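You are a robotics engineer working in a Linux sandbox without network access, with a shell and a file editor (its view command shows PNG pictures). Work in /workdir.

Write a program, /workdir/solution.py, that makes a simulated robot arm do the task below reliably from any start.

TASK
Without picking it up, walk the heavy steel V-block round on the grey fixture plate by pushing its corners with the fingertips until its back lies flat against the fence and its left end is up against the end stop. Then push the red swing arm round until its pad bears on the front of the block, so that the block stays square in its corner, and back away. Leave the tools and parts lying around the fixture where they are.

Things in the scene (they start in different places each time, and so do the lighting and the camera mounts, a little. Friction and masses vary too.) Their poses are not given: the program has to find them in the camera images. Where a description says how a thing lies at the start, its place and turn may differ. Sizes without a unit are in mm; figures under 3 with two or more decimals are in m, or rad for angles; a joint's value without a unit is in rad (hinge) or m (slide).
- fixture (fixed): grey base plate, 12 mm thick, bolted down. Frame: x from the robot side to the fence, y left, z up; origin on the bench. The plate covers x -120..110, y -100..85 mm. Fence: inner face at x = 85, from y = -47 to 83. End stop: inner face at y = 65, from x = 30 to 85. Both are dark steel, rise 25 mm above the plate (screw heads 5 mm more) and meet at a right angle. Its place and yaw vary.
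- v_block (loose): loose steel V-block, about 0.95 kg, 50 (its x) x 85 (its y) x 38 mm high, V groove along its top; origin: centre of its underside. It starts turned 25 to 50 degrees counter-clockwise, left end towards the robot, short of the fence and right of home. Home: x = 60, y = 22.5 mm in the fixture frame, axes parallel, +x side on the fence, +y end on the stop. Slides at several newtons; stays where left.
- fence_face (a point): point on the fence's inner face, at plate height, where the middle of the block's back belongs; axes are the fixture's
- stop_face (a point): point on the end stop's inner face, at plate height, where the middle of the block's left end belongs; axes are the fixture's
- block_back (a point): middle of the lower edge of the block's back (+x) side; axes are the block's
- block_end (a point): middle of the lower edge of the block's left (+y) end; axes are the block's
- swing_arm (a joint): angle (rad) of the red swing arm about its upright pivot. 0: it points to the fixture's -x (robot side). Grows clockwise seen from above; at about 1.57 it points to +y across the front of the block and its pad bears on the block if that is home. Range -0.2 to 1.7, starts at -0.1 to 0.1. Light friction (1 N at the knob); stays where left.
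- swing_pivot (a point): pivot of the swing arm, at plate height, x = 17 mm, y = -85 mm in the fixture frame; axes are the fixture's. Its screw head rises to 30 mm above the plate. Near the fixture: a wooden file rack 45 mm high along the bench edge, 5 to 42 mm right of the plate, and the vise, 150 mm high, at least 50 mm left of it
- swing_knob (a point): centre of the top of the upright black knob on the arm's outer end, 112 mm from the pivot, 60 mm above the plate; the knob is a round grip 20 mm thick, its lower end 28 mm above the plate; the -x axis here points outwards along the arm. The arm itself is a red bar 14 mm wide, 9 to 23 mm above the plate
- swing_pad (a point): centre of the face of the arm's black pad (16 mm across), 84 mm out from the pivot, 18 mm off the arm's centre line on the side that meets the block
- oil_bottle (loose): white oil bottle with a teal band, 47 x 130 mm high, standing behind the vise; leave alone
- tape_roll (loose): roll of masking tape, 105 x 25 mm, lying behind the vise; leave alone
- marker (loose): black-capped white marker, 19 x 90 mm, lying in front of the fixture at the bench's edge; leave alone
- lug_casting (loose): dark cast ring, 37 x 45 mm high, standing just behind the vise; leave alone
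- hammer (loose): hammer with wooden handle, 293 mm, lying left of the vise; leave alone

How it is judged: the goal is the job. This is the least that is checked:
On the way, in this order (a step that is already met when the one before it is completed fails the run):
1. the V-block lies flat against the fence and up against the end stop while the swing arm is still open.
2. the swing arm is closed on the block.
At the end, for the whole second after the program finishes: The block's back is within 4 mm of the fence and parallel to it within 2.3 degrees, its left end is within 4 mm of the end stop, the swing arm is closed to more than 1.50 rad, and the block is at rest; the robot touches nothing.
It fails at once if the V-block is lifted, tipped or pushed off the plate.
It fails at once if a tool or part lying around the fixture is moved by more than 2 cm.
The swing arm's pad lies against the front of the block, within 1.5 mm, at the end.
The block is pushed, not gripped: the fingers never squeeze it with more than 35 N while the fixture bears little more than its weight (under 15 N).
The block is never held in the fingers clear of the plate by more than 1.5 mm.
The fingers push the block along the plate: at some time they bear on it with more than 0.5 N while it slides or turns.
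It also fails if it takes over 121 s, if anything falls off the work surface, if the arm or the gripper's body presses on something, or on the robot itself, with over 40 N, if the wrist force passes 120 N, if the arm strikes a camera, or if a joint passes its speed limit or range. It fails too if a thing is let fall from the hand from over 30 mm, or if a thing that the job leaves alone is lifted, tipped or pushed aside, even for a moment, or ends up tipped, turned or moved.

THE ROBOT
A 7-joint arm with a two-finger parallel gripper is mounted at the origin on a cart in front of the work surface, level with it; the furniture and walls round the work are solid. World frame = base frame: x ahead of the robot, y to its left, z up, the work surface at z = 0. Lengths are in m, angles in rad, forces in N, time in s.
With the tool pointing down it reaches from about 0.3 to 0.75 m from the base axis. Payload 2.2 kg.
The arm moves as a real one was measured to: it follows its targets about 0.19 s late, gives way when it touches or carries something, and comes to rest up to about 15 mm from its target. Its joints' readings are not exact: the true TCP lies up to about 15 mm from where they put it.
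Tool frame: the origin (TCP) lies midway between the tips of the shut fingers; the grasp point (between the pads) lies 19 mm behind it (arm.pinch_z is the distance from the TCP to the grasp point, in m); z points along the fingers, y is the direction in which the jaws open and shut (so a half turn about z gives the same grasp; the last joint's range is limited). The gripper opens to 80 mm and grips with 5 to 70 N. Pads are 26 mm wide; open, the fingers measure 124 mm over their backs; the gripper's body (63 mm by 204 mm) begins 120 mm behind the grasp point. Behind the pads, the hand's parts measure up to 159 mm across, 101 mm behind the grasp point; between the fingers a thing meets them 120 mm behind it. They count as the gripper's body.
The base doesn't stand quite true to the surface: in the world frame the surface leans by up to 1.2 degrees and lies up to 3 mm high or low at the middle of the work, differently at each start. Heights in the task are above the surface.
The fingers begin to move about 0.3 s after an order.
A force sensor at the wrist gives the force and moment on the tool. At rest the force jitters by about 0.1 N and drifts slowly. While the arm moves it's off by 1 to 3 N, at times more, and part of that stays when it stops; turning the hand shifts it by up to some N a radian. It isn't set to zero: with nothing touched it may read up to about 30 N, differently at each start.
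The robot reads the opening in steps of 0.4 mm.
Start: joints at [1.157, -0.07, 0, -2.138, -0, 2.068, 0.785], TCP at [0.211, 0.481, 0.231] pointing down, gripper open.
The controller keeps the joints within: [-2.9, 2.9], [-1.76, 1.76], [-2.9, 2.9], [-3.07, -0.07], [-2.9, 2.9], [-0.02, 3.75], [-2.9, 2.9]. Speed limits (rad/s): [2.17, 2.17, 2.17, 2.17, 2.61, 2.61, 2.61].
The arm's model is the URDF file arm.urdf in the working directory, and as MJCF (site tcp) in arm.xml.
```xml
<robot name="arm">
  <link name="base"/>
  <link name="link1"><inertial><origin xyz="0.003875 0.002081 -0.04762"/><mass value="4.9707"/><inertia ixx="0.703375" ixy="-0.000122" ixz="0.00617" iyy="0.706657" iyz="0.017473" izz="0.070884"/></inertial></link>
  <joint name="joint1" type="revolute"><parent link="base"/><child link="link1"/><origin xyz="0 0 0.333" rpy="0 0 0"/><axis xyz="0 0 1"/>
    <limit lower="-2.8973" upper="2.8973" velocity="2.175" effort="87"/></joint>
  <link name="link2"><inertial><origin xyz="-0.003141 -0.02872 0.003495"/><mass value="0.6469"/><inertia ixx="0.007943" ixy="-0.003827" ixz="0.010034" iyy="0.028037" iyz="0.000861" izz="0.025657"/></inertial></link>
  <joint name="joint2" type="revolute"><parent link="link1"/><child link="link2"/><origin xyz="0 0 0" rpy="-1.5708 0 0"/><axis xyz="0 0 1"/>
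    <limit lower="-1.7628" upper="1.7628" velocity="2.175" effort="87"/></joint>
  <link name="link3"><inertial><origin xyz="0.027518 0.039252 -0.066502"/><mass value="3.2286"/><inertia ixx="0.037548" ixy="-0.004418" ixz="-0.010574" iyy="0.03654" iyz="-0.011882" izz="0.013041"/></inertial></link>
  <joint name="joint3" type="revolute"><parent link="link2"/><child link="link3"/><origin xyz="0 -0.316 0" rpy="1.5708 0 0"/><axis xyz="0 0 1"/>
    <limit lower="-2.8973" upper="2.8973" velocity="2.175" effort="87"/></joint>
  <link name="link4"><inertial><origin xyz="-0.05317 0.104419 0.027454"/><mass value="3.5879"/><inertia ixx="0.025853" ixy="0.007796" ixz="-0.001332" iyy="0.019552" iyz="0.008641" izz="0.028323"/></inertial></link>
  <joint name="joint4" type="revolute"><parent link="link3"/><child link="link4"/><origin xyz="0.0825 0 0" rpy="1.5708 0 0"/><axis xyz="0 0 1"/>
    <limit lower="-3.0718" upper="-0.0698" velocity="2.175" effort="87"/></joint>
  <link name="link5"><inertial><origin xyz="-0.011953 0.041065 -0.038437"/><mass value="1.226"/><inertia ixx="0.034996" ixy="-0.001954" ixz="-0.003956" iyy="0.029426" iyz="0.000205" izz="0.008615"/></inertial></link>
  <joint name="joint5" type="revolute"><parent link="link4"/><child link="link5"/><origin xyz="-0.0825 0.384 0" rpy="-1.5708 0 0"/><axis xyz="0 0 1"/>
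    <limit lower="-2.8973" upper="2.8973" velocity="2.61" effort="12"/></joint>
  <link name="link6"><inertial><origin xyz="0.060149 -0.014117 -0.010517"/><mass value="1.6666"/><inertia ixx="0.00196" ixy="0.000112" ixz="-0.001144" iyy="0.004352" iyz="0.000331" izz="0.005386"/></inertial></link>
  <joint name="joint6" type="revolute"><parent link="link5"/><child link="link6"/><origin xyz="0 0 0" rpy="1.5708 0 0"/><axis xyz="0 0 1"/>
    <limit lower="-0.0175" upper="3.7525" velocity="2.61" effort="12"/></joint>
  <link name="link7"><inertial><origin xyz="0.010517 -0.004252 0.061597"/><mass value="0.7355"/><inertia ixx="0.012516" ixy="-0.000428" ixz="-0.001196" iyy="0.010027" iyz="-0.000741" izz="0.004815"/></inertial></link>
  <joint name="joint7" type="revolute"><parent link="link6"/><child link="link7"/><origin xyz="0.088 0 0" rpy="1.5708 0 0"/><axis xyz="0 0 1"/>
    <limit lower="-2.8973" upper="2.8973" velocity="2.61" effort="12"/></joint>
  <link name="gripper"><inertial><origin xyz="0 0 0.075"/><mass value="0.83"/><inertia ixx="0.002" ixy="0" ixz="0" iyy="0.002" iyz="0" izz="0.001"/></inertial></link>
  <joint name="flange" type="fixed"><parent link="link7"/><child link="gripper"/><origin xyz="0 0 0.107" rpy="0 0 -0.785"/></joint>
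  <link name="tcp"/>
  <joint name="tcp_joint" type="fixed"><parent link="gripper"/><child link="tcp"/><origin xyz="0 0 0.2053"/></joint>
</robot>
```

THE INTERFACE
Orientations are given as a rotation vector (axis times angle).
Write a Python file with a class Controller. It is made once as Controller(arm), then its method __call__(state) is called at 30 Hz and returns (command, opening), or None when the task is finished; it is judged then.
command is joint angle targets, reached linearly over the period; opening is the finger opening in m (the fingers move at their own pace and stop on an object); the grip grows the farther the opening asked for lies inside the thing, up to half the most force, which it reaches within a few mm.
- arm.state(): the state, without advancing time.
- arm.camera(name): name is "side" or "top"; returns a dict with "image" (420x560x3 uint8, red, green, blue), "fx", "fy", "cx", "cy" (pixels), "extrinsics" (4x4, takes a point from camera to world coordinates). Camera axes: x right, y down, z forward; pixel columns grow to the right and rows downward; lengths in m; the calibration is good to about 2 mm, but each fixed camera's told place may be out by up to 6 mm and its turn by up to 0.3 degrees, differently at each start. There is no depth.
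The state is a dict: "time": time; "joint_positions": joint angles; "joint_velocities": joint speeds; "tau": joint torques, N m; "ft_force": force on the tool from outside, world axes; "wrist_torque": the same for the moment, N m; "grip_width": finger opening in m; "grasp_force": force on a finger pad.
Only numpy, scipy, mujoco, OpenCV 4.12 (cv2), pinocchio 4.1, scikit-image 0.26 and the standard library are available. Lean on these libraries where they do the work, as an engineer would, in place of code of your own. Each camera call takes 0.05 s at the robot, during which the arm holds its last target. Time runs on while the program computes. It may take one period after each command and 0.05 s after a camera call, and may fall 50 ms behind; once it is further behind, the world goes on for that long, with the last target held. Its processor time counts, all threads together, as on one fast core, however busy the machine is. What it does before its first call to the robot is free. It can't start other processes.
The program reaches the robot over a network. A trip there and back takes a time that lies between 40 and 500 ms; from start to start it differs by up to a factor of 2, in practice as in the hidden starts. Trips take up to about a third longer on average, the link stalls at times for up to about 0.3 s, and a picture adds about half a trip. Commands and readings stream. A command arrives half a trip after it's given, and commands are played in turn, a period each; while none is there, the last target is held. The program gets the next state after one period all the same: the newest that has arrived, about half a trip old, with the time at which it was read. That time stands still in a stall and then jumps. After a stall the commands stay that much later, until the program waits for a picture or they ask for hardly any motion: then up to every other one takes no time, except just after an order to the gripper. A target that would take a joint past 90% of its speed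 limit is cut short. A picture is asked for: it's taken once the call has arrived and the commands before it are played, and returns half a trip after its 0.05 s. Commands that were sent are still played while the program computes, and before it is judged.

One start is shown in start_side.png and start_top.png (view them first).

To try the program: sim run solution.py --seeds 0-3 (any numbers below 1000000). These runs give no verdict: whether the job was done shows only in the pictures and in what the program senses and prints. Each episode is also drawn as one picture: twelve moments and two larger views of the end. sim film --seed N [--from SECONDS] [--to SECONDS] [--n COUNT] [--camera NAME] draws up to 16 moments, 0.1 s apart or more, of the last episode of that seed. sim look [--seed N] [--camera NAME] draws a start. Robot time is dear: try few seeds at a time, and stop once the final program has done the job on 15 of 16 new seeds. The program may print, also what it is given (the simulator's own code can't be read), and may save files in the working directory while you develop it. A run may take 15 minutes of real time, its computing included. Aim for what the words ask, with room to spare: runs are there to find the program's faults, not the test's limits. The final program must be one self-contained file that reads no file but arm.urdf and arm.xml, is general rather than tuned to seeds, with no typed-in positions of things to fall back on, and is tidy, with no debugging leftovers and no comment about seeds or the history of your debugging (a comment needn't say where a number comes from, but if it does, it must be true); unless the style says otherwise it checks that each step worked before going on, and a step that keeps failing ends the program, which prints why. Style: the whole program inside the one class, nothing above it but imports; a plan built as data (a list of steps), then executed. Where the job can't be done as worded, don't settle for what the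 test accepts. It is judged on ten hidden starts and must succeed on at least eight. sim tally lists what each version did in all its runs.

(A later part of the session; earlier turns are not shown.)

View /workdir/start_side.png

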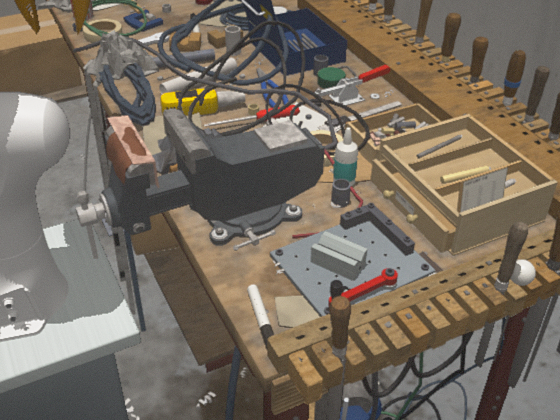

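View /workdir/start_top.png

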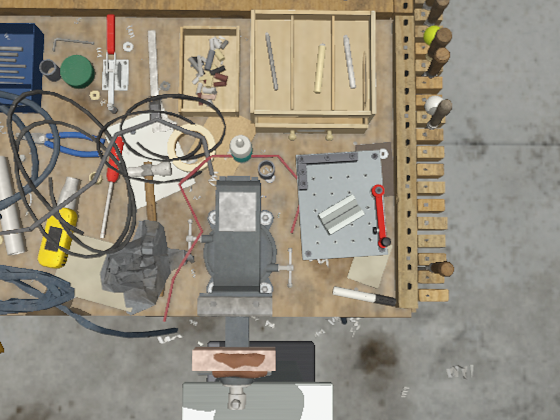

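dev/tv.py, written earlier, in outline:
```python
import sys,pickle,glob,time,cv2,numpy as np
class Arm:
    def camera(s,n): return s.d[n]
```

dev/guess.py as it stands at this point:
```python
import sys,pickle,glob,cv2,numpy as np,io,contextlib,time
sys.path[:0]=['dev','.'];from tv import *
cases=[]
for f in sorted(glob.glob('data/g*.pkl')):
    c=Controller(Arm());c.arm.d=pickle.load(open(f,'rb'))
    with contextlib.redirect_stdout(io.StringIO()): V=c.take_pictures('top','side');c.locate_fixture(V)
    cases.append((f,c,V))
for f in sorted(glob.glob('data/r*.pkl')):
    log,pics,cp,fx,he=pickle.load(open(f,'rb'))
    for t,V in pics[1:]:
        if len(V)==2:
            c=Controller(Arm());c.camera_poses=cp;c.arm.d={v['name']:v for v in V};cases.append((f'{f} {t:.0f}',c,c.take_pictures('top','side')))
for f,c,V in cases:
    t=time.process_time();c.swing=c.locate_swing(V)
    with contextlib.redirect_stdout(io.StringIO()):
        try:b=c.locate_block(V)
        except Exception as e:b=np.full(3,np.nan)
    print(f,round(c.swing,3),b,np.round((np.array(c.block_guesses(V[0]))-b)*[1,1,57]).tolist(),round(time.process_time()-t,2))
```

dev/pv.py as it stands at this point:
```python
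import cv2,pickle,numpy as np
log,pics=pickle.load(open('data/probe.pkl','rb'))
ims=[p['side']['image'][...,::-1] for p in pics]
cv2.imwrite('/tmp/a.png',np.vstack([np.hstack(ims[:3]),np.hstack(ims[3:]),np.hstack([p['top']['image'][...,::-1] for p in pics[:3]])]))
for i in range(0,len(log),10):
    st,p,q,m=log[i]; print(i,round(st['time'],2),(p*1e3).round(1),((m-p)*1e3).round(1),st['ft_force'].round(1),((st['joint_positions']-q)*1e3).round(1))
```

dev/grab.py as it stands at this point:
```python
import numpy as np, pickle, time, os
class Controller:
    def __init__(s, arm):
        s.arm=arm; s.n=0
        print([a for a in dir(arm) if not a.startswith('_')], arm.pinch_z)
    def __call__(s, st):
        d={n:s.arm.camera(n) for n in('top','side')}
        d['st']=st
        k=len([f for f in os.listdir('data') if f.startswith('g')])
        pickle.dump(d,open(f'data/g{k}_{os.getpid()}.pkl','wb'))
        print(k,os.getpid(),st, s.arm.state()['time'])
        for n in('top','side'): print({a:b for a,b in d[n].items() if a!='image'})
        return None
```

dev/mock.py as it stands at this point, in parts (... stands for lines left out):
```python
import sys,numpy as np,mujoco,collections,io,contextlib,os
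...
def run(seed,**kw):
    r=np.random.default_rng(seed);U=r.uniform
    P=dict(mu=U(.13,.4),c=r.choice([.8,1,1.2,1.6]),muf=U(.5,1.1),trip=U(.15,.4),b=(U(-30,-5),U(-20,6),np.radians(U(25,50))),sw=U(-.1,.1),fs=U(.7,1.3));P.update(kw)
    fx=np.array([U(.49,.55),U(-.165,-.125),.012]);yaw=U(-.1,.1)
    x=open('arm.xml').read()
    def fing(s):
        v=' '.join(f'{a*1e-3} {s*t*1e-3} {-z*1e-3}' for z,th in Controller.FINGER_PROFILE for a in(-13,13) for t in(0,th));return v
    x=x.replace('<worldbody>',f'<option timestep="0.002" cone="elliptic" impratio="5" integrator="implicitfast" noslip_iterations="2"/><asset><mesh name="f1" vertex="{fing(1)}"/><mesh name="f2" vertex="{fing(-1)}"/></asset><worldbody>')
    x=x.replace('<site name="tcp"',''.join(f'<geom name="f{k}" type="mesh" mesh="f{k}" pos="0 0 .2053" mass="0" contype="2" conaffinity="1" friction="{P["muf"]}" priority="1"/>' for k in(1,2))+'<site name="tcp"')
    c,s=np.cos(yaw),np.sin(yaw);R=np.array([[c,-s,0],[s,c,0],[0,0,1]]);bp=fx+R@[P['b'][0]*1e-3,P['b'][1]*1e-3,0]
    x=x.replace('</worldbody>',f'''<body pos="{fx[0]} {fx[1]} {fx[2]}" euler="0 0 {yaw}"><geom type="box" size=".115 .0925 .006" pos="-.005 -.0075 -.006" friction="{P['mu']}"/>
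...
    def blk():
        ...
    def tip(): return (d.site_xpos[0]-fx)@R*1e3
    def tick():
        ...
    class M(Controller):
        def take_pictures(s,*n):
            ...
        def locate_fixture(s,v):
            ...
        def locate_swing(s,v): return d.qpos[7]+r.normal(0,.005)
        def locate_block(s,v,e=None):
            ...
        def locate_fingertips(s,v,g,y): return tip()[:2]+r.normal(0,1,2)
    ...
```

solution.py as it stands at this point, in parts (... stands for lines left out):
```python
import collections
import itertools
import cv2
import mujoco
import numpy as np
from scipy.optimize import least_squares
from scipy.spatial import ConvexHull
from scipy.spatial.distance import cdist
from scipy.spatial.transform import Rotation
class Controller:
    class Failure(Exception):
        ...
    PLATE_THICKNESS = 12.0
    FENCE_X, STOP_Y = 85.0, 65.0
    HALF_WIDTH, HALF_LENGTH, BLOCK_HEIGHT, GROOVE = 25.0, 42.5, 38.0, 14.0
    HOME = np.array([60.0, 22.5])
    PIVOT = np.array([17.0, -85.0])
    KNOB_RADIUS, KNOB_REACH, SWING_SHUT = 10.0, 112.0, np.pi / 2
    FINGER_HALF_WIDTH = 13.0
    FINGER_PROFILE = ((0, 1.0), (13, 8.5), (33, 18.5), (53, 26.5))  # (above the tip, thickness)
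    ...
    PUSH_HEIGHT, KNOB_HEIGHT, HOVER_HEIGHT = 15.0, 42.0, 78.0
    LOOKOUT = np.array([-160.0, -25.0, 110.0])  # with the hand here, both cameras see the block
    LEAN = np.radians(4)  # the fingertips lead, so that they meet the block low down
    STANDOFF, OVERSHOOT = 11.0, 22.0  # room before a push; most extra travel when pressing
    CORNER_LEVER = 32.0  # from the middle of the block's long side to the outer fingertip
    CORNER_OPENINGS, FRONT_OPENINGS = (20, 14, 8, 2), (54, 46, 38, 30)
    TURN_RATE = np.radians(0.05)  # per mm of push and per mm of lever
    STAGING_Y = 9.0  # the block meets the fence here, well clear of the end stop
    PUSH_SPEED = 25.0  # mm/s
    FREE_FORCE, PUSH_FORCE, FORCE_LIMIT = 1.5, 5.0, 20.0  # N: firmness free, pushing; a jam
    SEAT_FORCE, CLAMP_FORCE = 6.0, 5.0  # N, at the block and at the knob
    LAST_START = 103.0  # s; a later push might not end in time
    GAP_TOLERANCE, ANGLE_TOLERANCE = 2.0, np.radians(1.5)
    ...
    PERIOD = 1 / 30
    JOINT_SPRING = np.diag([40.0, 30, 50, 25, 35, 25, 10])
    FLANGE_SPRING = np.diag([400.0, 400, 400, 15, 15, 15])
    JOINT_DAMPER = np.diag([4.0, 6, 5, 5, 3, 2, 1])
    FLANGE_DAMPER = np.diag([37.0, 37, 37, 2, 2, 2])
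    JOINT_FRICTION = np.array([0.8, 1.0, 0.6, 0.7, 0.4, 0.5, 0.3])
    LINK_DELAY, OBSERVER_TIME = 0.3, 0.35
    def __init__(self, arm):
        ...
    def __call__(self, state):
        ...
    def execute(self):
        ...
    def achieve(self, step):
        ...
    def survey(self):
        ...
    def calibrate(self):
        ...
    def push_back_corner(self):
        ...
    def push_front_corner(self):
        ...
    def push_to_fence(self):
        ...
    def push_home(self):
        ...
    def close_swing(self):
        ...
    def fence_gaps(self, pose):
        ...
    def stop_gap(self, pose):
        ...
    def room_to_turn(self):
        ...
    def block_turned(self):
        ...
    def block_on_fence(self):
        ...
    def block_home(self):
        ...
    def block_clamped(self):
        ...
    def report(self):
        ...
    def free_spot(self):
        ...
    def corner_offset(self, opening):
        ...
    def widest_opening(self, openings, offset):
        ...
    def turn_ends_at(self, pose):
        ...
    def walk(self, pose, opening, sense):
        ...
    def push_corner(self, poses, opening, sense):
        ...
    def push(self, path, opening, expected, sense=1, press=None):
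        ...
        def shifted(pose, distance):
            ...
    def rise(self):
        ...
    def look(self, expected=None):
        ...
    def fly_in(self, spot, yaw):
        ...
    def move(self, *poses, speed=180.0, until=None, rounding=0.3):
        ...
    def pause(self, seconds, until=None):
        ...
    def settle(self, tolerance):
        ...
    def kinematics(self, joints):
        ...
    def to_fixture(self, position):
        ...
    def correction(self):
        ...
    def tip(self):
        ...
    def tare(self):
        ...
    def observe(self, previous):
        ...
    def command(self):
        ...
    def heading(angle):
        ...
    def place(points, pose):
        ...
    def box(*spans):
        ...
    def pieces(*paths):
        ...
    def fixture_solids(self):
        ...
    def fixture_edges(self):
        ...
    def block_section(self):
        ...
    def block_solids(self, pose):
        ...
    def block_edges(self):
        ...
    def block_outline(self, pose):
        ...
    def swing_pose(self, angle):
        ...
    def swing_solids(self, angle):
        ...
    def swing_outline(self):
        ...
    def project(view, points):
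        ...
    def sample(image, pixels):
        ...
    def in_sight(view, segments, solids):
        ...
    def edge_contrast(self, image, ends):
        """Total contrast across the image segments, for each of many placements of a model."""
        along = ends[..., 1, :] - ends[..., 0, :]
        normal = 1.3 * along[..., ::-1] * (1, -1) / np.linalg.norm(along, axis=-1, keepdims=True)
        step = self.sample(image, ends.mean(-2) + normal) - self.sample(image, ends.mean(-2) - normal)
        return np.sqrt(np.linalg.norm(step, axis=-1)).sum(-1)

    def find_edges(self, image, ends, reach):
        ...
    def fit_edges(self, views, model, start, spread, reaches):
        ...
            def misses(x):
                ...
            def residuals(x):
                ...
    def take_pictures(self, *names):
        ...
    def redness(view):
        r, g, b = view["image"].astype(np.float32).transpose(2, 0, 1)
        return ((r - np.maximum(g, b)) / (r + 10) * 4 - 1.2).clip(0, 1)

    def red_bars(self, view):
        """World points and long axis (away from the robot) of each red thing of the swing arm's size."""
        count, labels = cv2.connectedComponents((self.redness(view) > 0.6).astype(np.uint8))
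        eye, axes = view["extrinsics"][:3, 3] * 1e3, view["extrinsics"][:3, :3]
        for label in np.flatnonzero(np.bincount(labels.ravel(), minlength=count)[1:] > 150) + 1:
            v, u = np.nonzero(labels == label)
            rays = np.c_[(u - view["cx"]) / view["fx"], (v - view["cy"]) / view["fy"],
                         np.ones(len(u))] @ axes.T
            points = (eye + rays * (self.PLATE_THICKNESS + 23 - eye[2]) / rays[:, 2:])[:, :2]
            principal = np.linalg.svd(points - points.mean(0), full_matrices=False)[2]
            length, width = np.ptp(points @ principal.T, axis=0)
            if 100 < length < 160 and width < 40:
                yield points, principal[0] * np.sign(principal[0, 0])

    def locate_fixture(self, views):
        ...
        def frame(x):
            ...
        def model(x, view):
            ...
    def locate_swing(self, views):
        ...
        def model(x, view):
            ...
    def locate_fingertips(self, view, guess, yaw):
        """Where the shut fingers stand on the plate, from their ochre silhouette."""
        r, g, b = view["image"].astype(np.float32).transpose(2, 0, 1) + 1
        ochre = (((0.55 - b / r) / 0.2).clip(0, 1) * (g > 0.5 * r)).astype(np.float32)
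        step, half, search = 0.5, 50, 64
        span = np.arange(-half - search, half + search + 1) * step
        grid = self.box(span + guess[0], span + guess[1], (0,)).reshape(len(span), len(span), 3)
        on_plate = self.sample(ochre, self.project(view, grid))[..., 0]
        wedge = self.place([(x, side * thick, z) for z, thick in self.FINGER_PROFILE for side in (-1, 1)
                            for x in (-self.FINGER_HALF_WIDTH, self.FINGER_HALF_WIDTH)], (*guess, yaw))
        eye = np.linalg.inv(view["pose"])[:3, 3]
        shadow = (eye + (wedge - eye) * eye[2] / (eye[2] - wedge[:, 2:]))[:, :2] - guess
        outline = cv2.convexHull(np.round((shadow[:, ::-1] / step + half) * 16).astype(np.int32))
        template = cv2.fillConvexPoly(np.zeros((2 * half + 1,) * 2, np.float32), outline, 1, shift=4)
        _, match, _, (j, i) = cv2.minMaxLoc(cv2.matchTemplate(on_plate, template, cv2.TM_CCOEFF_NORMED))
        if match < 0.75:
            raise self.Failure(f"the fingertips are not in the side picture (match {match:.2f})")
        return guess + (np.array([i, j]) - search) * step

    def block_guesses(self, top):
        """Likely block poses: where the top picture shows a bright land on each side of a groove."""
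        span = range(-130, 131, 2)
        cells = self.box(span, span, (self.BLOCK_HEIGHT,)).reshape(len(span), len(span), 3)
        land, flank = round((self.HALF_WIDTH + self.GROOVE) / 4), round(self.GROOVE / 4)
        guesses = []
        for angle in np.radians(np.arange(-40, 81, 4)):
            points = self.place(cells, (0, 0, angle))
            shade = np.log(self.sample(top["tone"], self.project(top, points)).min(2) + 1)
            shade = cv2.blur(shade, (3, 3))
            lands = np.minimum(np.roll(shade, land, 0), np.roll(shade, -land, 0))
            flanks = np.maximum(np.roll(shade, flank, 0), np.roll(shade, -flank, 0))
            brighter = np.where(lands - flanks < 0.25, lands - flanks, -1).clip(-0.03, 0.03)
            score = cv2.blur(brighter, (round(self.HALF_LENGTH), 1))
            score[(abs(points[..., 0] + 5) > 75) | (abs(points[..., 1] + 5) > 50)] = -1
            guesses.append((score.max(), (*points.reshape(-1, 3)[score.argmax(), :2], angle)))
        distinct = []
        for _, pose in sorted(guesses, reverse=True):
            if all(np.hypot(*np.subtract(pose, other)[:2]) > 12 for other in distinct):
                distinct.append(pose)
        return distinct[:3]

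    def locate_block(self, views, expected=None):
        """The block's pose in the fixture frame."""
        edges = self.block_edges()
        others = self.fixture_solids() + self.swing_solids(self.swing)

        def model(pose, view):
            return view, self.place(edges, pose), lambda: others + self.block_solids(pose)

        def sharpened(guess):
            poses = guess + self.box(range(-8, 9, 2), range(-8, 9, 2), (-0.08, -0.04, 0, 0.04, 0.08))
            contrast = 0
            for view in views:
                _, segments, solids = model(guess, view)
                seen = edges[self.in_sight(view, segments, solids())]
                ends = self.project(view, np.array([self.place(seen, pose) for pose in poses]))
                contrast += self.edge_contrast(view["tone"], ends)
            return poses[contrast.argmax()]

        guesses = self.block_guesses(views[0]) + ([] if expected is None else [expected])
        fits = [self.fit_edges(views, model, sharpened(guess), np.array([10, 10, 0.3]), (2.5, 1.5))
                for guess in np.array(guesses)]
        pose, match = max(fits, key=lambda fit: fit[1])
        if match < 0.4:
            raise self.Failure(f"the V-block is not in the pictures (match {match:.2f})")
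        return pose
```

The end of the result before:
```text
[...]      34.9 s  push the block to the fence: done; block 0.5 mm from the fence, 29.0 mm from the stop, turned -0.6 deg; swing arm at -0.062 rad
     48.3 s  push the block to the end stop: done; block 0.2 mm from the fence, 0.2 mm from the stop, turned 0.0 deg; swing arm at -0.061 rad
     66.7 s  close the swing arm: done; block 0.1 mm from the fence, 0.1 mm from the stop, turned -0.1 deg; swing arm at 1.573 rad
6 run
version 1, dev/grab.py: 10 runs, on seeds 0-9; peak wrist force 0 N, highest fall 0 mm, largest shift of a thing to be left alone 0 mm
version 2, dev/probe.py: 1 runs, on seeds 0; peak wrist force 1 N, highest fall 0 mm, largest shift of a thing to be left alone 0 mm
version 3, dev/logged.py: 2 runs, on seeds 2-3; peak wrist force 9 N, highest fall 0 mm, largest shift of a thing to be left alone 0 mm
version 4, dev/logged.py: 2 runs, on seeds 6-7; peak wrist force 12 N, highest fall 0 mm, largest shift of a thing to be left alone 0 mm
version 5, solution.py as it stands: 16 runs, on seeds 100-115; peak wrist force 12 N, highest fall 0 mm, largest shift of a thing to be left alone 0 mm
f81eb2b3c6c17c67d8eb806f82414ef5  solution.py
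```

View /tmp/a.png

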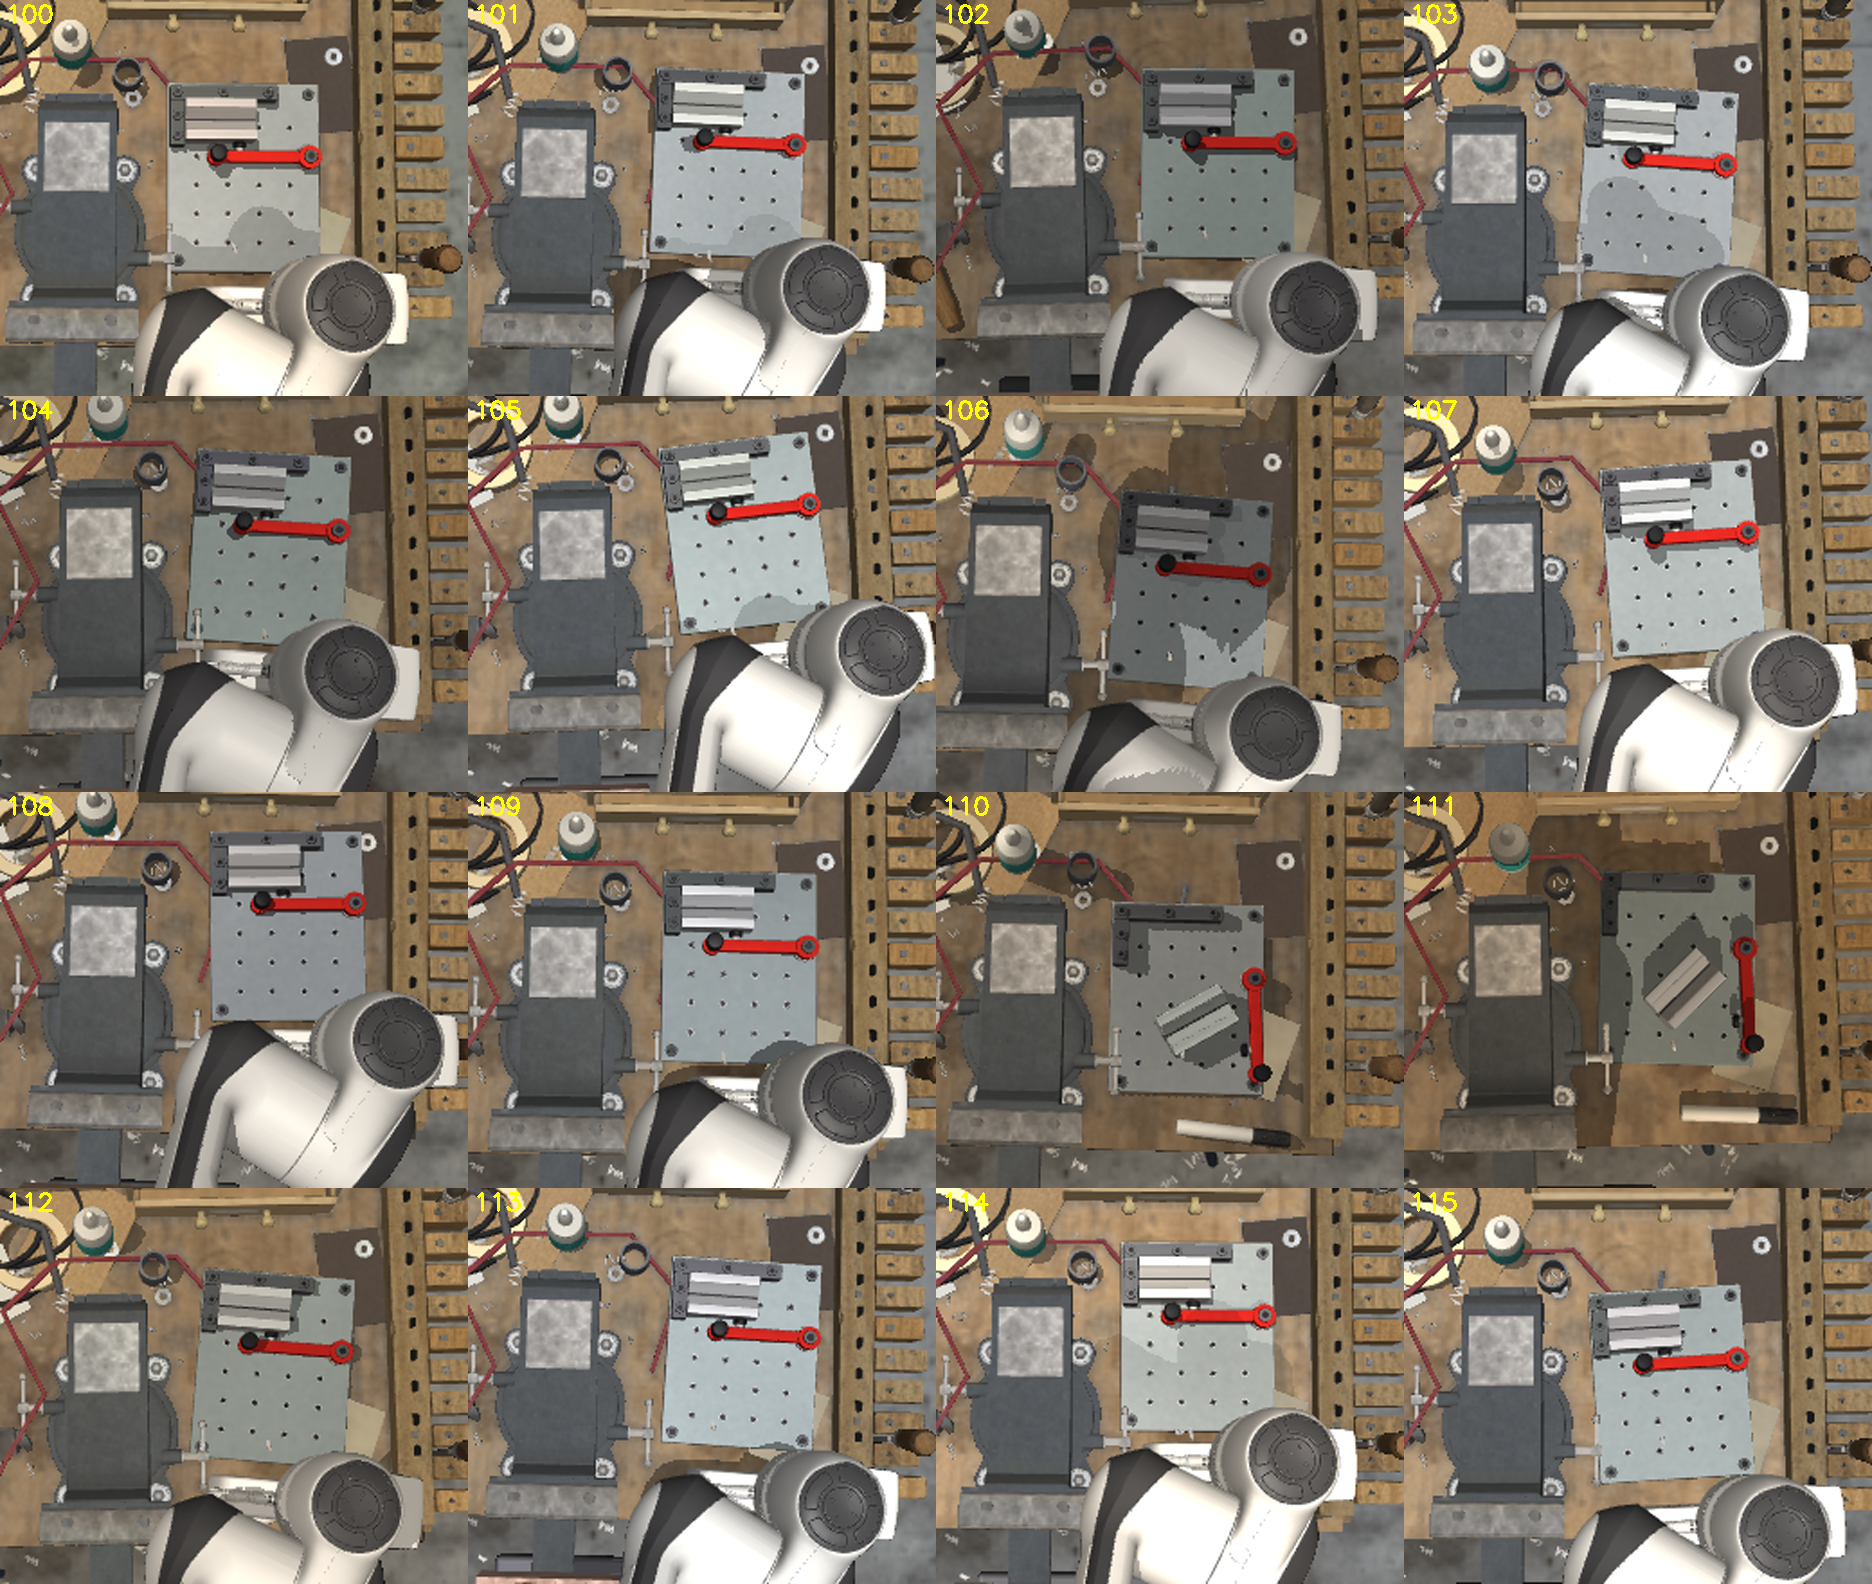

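```bash
cd /workdir; sed -i "s/k=len(\[f for f in os.listdir('data') if f.startswith('g')\])/k='x%d'%abs(st['ft_force'][0]*1e4)/; /print(/d" dev/grab.py; sim run dev/grab.py --seeds 110-111 | tail -1; ls data;  sim run dev/grab.py --seeds 200-229 | tail -1
python - <<'E'
s=open('solution.py').read()
i=s.index("    def block_guesses");j=s.index("        pose, match = max(fits, key=lambda fit: fit[1])\n        if match < 0.4:\n            raise self.Failure(f\"the V-block")
s=s[:i]+'''    def block_contrast(self, views, places, angle):
        """How well the block's edges show in the pictures at each place, for one angle."""
        pose = np.r_[places.mean(0), angle]
        edges, solids = self.place(self.block_edges(), pose), self.block_solids(pose)
        shifts = np.pad(places - pose[:2], ((0, 0), (0, 1)))[:, None, None]
        contrast = 0
        for view in views:
            ends = self.project(view, edges[self.in_sight(view, edges, solids)] + shifts)
            contrast += self.edge_contrast(view["tone"], ends)
        return contrast

    def block_guesses(self, views, places, angles, count):
        """The best few poses, well apart from each other, on a grid of places and angles."""
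        contrast = np.array([self.block_contrast(views, places, angle) for angle in angles])
        best, guesses = contrast.max(0), []
        for _ in range(count):
            k = best.argmax()
            guesses.append(np.r_[places[k], angles[contrast[:, k].argmax()]])
            best[np.linalg.norm(places - places[k], axis=1) < 12] = 0
        return guesses

    def locate_block(self, views, expected=None):
        """The block's pose: search the whole plate, then fit its edges from each likely pose."""
        edges = self.block_edges()
        others = self.fixture_solids() + self.swing_solids(self.swing)

        def model(pose, view):
            return view, self.place(edges, pose), lambda: others + self.block_solids(pose)

        guesses = self.block_guesses(views, self.box(range(-60, 61, 4), range(-40, 37, 4)),
                                     np.radians(np.arange(-24, 67, 6)), 4)
        if expected is not None:
            guesses.append(np.array(expected))
        fits = []
        for guess in guesses:
            start, = self.block_guesses(views, guess[:2] + self.box(range(-8, 9, 2), range(-8, 9, 2)),
                                        guess[2] + np.radians(np.arange(-6, 7, 2)), 1)
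            fits.append(self.fit_edges(views, model, start, np.array([10, 10, 0.3]), (2.5, 1.5)))
'''+s[j:]
s=s.replace('''        """Total contrast across the image segments, for each of many placements of a model."""''','''        """Total contrast across the image segments, for each of many placements of a model.

        Each segment's share is capped, so that many faint edges outweigh a few strong ones.
        """''')
s=s.replace("return np.sqrt(np.linalg.norm(step, axis=-1)).sum(-1)","return np.linalg.norm(step, axis=-1).clip(0, 1.5).sum(-1)")
open('solution.py','w').write(s)
E
cat > dev/guess.py <<'E'
import sys,pickle,glob,cv2,numpy as np,time
sys.path[:0]=['dev','.'];from tv import *
class C(Controller):
    def fit_edges(s,*a):
        r=super().fit_edges(*a);s.fits.append(r);return r
cases=[]
for f in sorted(glob.glob('data/g*.pkl')):
    c=C(Arm());c.fits=[];c.arm.d=pickle.load(open(f,'rb'))
    V=c.take_pictures('top','side');c.locate_fixture(V);cases.append((f+' fx %.2f'%c.fits[-1][1],c,V))
for f in sorted(glob.glob('data/r*.pkl')):
    log,pics,cp,fx,he=pickle.load(open(f,'rb'))
    for t,V in pics[1:]:
        if len(V)==2:
            c=C(Arm());c.fits=[];c.camera_poses=cp;c.arm.d={v['name']:v for v in V};cases.append((f'{f} {t:.0f}',c,c.take_pictures('top','side')))
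out=[]
for f,c,V in cases:
    t=time.process_time();c.swing=c.locate_swing(V);c.fits=[]
    try:b=c.locate_block(V)
    except c.Failure as e:b=max(c.fits,key=lambda f:f[1])[0];print('FAIL',end=' ')
    print(f,round(c.swing,3),(b*[1,1,57.3]).round(1),[round(m,2) for _,m in c.fits],round(time.process_time()-t,2))
    out.append((max(m for _,m in c.fits),np.hstack([overlay(c,v,b,c.swing,3) for v in V])))
out=[o for _,o in sorted(out,key=lambda o:o[0])]
cv2.imwrite('/tmp/a.png',np.vstack([np.hstack(out[i:i+2]) for i in (0,2,4,6)]))
E
OMP_NUM_THREADS=1 python dev/guess.py
```

View /tmp/a.png

```text
2 run
g0_953.pkl
g1_952.pkl
g2_951.pkl
g3_949.pkl
g4_988.pkl
g5_991.pkl
g6_985.pkl
g7_994.pkl
g8_1018.pkl
g9_1017.pkl
gx67761_2960.pkl
gx81182_2959.pkl
probe.pkl
r4985_1516.pkl
r5103_1393.pkl
r5200_1551.pkl
r5294_1628.pkl
30 run
data/g0_953.pkl fx 0.77 0.052 [-13.1   3.4  43. ] [0.73, 0.31, 0.46, 0.34] 0.78
data/g1_952.pkl fx 0.77 -0.019 [-8.2 -3.8 31.9] [0.68, 0.69, 0.69, 0.46] 0.82
data/g2_951.pkl fx 0.81 0.097 [-26.6  -9.4  30.4] [0.71, 0.72, 0.47, 0.36] 0.79
data/g3_949.pkl fx 0.80 0.083 [-6.7 -7.5 40. ] [0.7, 0.62, 0.35, 0.31] 0.79
data/g4_988.pkl fx 0.77 0.041 [-14.1  -4.3  48.7] [0.79, 0.45, 0.34, 0.34] 0.8
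data/g5_991.pkl fx 0.81 0.023 [-5.7 -3.4 33.4] [0.7, 0.36, 0.52, 0.71] 0.79
data/g6_985.pkl fx 0.86 0.043 [-28.9  -6.2  48.7] [0.71, 0.35, 0.54, 0.35] 0.78
data/g7_994.pkl fx 0.83 0.081 [-15.8 -16.9  47.2] [0.73, 0.73, 0.7, 0.39] 0.78
data/g8_1018.pkl fx 0.83 0.059 [-13.5   2.   30.7] [0.7, 0.69, 0.39, 0.54] 0.78
data/g9_1017.pkl fx 0.81 -0.074 [-9.1 -9.5 34.3] [0.73, 0.72, 0.48, 0.31] 0.78
data/gx101781_3070.pkl fx 0.80 -0.043 [-28.3 -13.6  46.6] [0.66, 0.65, 0.37, 0.45] 0.76
data/gx114403_3121.pkl fx 0.77 -0.075 [-16.9  -6.3  29.3] [0.72, 0.72, 0.52, 0.4] 0.77
data/gx11507_3193.pkl fx 0.81 -0.021 [-12.4  -5.1  35.2] [0.72, 0.71, 0.71, 0.44] 0.77
data/gx121916_3076.pkl fx 0.79 0.078 [ -8.8 -12.5  44.9] [0.77, 0.47, 0.78, 0.28] 0.76
data/gx130585_3201.pkl fx 0.78 0.033 [-21.3  -1.4  28. ] [0.67, 0.42, 0.51, 0.44] 0.76
data/gx144472_3012.pkl fx 0.83 0.074 [-22.5  -2.2  41.6] [0.78, 0.63, 0.31, 0.27] 0.77
data/gx14519_3140.pkl fx 0.83 0.067 [-35.1 -18.4  44.7] [0.75, 0.46, 0.29, 0.75] 0.77
data/gx15602_2975.pkl fx 0.82 0.001 [-15.7  -6.4  27.8] [0.72, 0.72, 0.49, 0.38] 0.77
data/gx1673_3108.pkl fx 0.79 -0.02 [-34.9  -9.6  29.2] [0.74, 0.48, 0.74, 0.74] 0.76
data/gx23379_3006.pkl fx 0.80 0.015 [-23.4   4.   47.9] [0.73, 0.72, 0.73, 0.29] 0.82
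data/gx26418_3089.pkl fx 0.82 0.03 [-24.8  -5.4  46.2] [0.71, 0.7, 0.29, 0.29] 0.9
data/gx27275_3097.pkl fx 0.83 0.073 [-15.3  -6.   46.9] [0.77, 0.63, 0.54, 0.31] 0.76
data/gx31612_3164.pkl fx 0.79 0.068 [-15.5 -18.4  43.4] [0.69, 0.34, 0.51, 0.51] 0.78
data/gx34366_3185.pkl fx 0.78 -0.039 [-27.7 -20.2  33.2] [0.73, 0.73, 0.73, 0.36] 0.77
data/gx39093_3153.pkl fx 0.80 -0.026 [-14.6 -14.2  40.4] [0.64, 0.47, 0.64, 0.51] 0.76
data/gx50031_3057.pkl fx 0.77 0.101 [-22.9 -10.6  43.2] [0.66, 0.43, 0.32, 0.35] 0.76
data/gx52329_3161.pkl fx 0.83 0.029 [-26.8  -2.   38.4] [0.7, 0.69, 0.45, 0.27] 0.77
data/gx5500_3105.pkl fx 0.80 -0.011 [-15.5 -12.4  26.1] [0.75, 0.5, 0.45, 0.4] 0.75
data/gx61357_3129.pkl fx 0.82 0.022 [-23.2  -4.2  33.4] [0.74, 0.74, 0.35, 0.51] 0.81
data/gx62629_3041.pkl fx 0.74 0.021 [-22.9  -1.2  37.1] [0.62, 0.62, 0.43, 0.54] 0.75
data/gx63481_3044.pkl fx 0.82 0.06 [-35.5  -5.5  36.5] [0.79, 0.37, 0.79, 0.28] 0.75
data/gx65299_3009.pkl fx 0.67 -0.072 [-11.1 -15.2  34. ] [0.64, 0.5, 0.45, 0.28] 0.73
data/gx67761_2960.pkl fx 0.71 -0.065 [-31.2 -14.5  46.1] [0.57, 0.33, 0.39, 0.27] 0.73
data/gx69808_2971.pkl fx 0.81 0.022 [-34.6  -7.9  47.4] [0.74, 0.34, 0.3, 0.31] 0.72
data/gx7153_3137.pkl fx 0.73 -0.081 [-24.7   1.7  30.6] [0.55, 0.31, 0.34, 0.33] 0.71
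data/gx73806_2979.pkl fx 0.76 -0.064 [-26.2  -9.   45.4] [0.58, 0.32, 0.3, 0.31] 0.81
data/gx74581_2976.pkl fx 0.78 0.039 [-26.4   2.3  36.1] [0.68, 0.48, 0.55, 0.56] 0.71
data/gx7564_3182.pkl fx 0.79 -0.016 [-13.6  -5.   43.2] [0.74, 0.55, 0.3, 0.33] 0.71
data/gx78882_3073.pkl fx 0.86 0.048 [-29.4 -18.1  41.1] [0.74, 0.35, 0.27, 0.36] 0.71
data/gx81182_2959.pkl fx 0.78 -0.071 [-34.3 -17.5  30.7] [0.7, 0.46, 0.31, 0.33] 0.72
data/gx8976_3015.pkl fx 0.81 0.03 [-10.8  -7.1  32.3] [0.72, 0.59, 0.56, 0.72] 0.71
data/gx91661_3038.pkl fx 0.82 0.042 [-18.5   1.3  35.6] [0.67, 0.26, 0.67, 0.36] 0.69
data/r4985_1516.pkl 22 0.051 [-30.3  -5.2  22.3] [0.72, 0.5, 0.28, 0.35] 0.71
data/r4985_1516.pkl 34 0.052 [-7.  -0.4 -5.1] [0.72, 0.45, 0.72, 0.72] 0.71
data/r4985_1516.pkl 49 0.052 [59.3  3.  -1.3] [0.73, 0.51, 0.43, 0.56] 0.7
data/r4985_1516.pkl 62 0.046 [59.9 22.4 -0.5] [0.73, 0.58, 0.74, 0.74] 0.73
data/r4985_1516.pkl 80 1.568 [59.9 22.4 -0.7] [0.74, 0.38, 0.73, 0.3] 0.74
data/r5103_1393.pkl 20 -0.022 [27.2  6.2 -5.4] [0.74, 0.54, 0.47, 0.42] 0.72
data/r5103_1393.pkl 33 -0.018 [59.1  5.1 -1.4] [0.79, 0.62, 0.57, 0.48] 0.72
data/r5103_1393.pkl 47 -0.014 [59.9 23.   0.2] [0.77, 0.77, 0.56, 0.77] 0.76
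data/r5103_1393.pkl 65 1.562 [59.8 22.9  0.1] [0.78, 0.44, 0.58, 0.37] 0.74
data/r5200_1551.pkl 21 0.079 [ 7.2 -8.2 -4. ] [0.67, 0.46, 0.66, 0.43] 0.73
data/r5200_1551.pkl 35 0.079 [59.8 -7.8 -0.7] [0.75, 0.5, 0.74, 0.75] 0.73
data/r5200_1551.pkl 50 0.077 [59.9 23.1 -0.2] [0.76, 0.58, 0.64, 0.75] 0.72
data/r5200_1551.pkl 69 1.573 [60.  23.  -0.1] [0.77, 0.58, 0.34, 0.35] 0.73
data/r5294_1628.pkl 20 0.023 [23.7  4.8 -2.7] [0.76, 0.74, 0.55, 0.36] 0.73
data/r5294_1628.pkl 33 0.022 [59.8  5.4 -0.9] [0.74, 0.53, 0.47, 0.56] 0.73
data/r5294_1628.pkl 46 0.022 [60.1 23.1 -0.4] [0.76, 0.75, 0.43, 0.77] 0.73
data/r5294_1628.pkl 64 1.572 [60.  23.2 -0.4] [0.76, 0.48, 0.35, 0.72] 0.72
```

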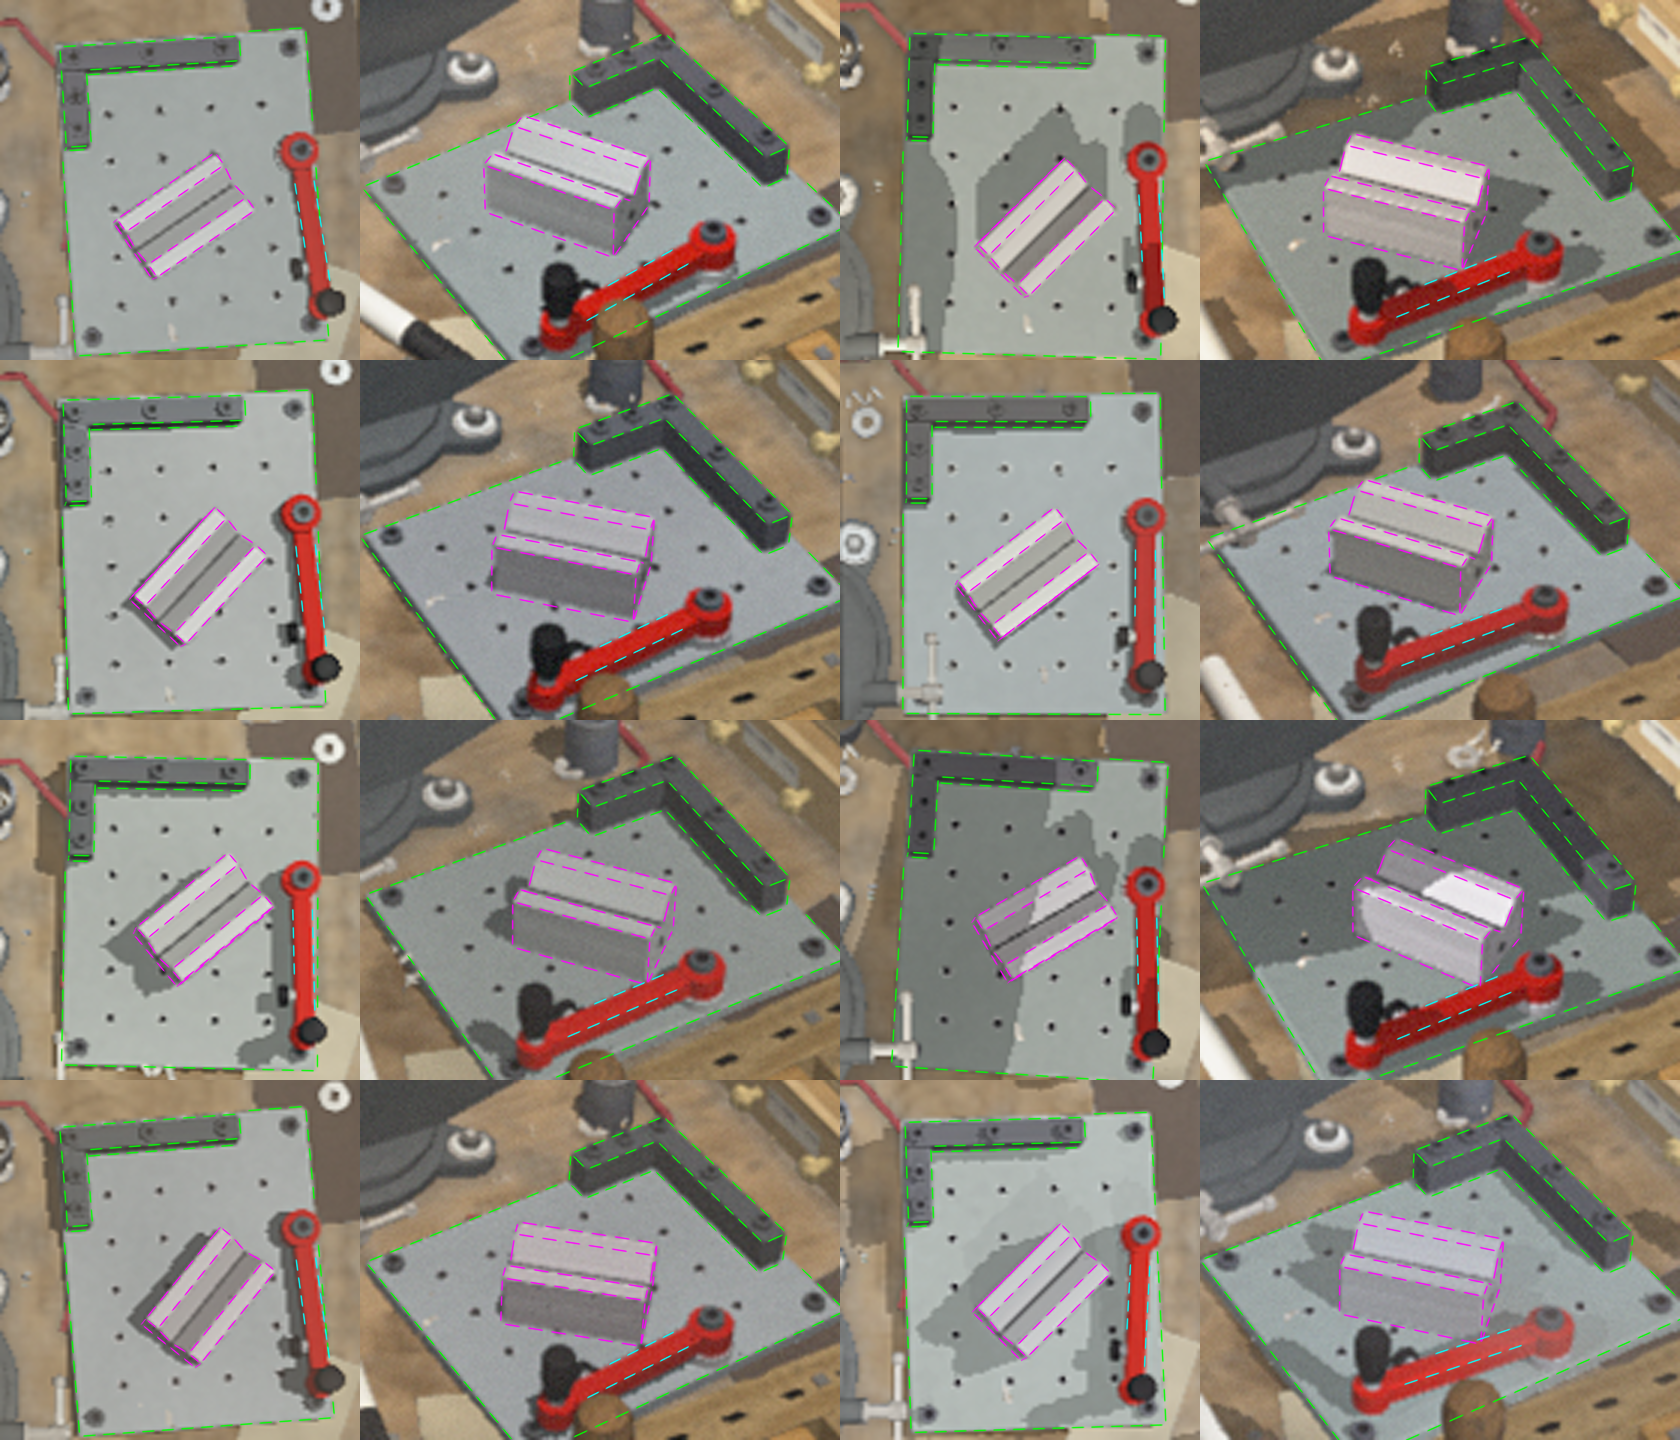

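```bash
cd /workdir; cp solution.py dev/old.py; python - <<'E'
s=open('solution.py').read()
def rep(a,b):
    global s
    assert a in s,a
    s=s.replace(a,b)
rep('''        r, g, b = view["image"].astype(np.float32).transpose(2, 0, 1) + 1
        ochre = (((0.55 - b / r) / 0.2).clip(0, 1) * (g > 0.5 * r)).astype(np.float32)
''','''        _, g, b = view["image"].astype(np.float32).transpose(2, 0, 1) + 1
        ochre = ((0.85 - b / g) / 0.3).clip(0, 1)
''')
rep("(r + 10) * 4 - 1.2).clip(0, 1)","(r + 10) * 5 - 1.1).clip(0, 1)")
rep("(self.redness(view) > 0.6)","(self.redness(view) > 0.55)")
open('solution.py','w').write(s)
E
cat > dev/stress.py <<'E'
import sys,pickle,glob,cv2,numpy as np
sys.path[:0]=['dev','.'];from tv import *
import old
from multiprocessing import Pool
D={'none':(1,0,(1,1,1)),'haze':(.8,28,(1,1,1)),'dark':(.55,5,(1,1,1)),'blue':(.9,15,(.88,1,1.15)),'warm':(1,0,(1.12,1,.86))}
def deg(v,k):
    a,b,t=D[k];return dict(v,image=((v['image']*a+b)*t).clip(0,255).astype(np.uint8))
def one(f):
    d=pickle.load(open(f,'rb'));R=[];ref=None
    for K in (old.Controller,Controller):
      for k in D:
        c=K(Arm());c.arm.d={n:deg(d[n],k) for n in('top','side')}
        try:
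            V=c.take_pictures('top','side');c.locate_fixture(V);c.swing=c.locate_swing(V);r=np.r_[c.locate_block(V)*[1,1,57],c.swing*57]
            if ref is None: ref=r
            R.append(abs(r-ref).max())
        except c.Failure as e: R.append(99)
    return R
R=np.array(Pool(4).map(one,sorted(glob.glob('data/g*.pkl'))));print(list(D),'old,new');print('fails',(R==99).sum(0));print('worst',np.where(R==99,0,R).max(0))
for f in sorted(glob.glob('data/r*.pkl')):
    log,pics,cp,fx,he=pickle.load(open(f,'rb'));t,(v,)=pics[1];l=min(log,key=lambda l:abs(l[0]-t))
    for K in (old.Controller,Controller):
        c=K(Arm());o=[]
        for k in D:
            try:o.append((c.locate_fingertips(deg(v,k),l[1][:2],l[2][3])-l[1][:2]).tolist())
            except c.Failure as e:o.append(str(e)[-11:])
        print(f,he.round(1),np.round(o,1).tolist() if all(type(a)==list for a in o) else o)
E
export OMP_NUM_THREADS=1; python dev/stress.py; sed -i 's/b=(U(-30,-5),U(-20,6)/b=(U(-38,-4),U(-22,6)/' dev/mock.py;  python dev/mock.py 300 540 | awk '!/ OK /||/pad|bar|rack|mishaps [1-9]|t=(9|1)/{print} /OK/{n++} END{print n}'
```

```text
['none', 'haze', 'dark', 'blue', 'warm'] old,new
fails [0 1 0 1 0 0 0 0 0 0]
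worst [0.    1.399 1.414 1.432 1.463 1.71  1.444 1.454 1.432 0.92 ]
data/r4985_1516.pkl [-3.   0.5 -2. ] [[-3.0, 0.5], [-2.5, 1.5], [-3.0, 0.5], [-2.5, 1.5], [-4.0, -1.0]]
data/r4985_1516.pkl [-3.   0.5 -2. ] [[-3.5, -0.5], [-3.0, 0.5], [-3.5, -0.5], [-3.0, 0.5], [-4.5, -1.5]]
data/r5103_1393.pkl [ 0.   6.  -2.8] [[0.5, 6.0], [0.5, 7.0], [0.5, 6.5], [1.0, 7.5], [0.0, 5.0]]
data/r5103_1393.pkl [ 0.   6.  -2.8] [[0.0, 5.5], [0.5, 6.0], [0.0, 5.5], [0.5, 6.5], [-0.5, 4.0]]
data/r5200_1551.pkl [-1.5  5.5 -4.9] [[-1.5, 5.0], [-0.5, 6.5], [-1.0, 5.5], 'match 0.74)', [-2.0, 4.5]]
data/r5200_1551.pkl [-1.5  5.5 -4.9] [[-2.0, 4.5], [-1.5, 5.0], [-2.0, 4.5], [-1.0, 5.5], [-2.5, 3.5]]
data/r5294_1628.pkl [-2.   4.5 -6.9] [[-2.0, 4.5], [-1.5, 5.5], [-1.5, 5.0], [-1.0, 6.0], [-2.5, 3.5]]
data/r5294_1628.pkl [-2.   4.5 -6.9] [[-2.5, 3.5], [-2.0, 4.5], [-2.5, 4.0], [-1.5, 5.0], [-3.0, 2.5]]
419 FAIL t=65 gaps [-0.02 -0.  ] 2.2 sw 1.571 peak 18.8 tilt 0.1 v 1.4 mishaps 0 ['', 'blk', 'knob'] c 1.6 mu 0.39 0.78 b [-21.   -11.15   0.77]
from the fence, 45.1 mm from the stop, turned 44.2 deg; swing arm at -0.024 rad
 11.0 s  calibrate the hand: done; block 87.8 mm from the fence, 45.1 mm from the stop, turned 44.2 deg; swing arm at -0.024 rad
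 11.0 s  turn the block by its back corner: done; block 87.8 mm from the fence, 45.1 mm from the stop, turned 44.2 deg; swing arm at -0.024 rad
 23.0 s  turn the block by its front corner: done; block 42.0 mm from the fence, 15.9 mm from the stop, turned -0.4 deg; swing arm at -0.028 rad
 35.4 s  push the block to the fence: done; block 0.5 mm from the fence, 16.6 mm from the stop, turned 0.2 deg; swing arm at -0.027 rad
 46.7 s  push the block to the end stop: done; block 0.3 mm from the fence, 1.8 mm from the stop, turned -0.2 deg; swing arm at -0.026 rad
 64.7 s  close the swing arm: done; block -1.1 mm from the fence, 1.6 mm from the stop, turned 0.1 deg; swing arm at 1.580 rad

239
```

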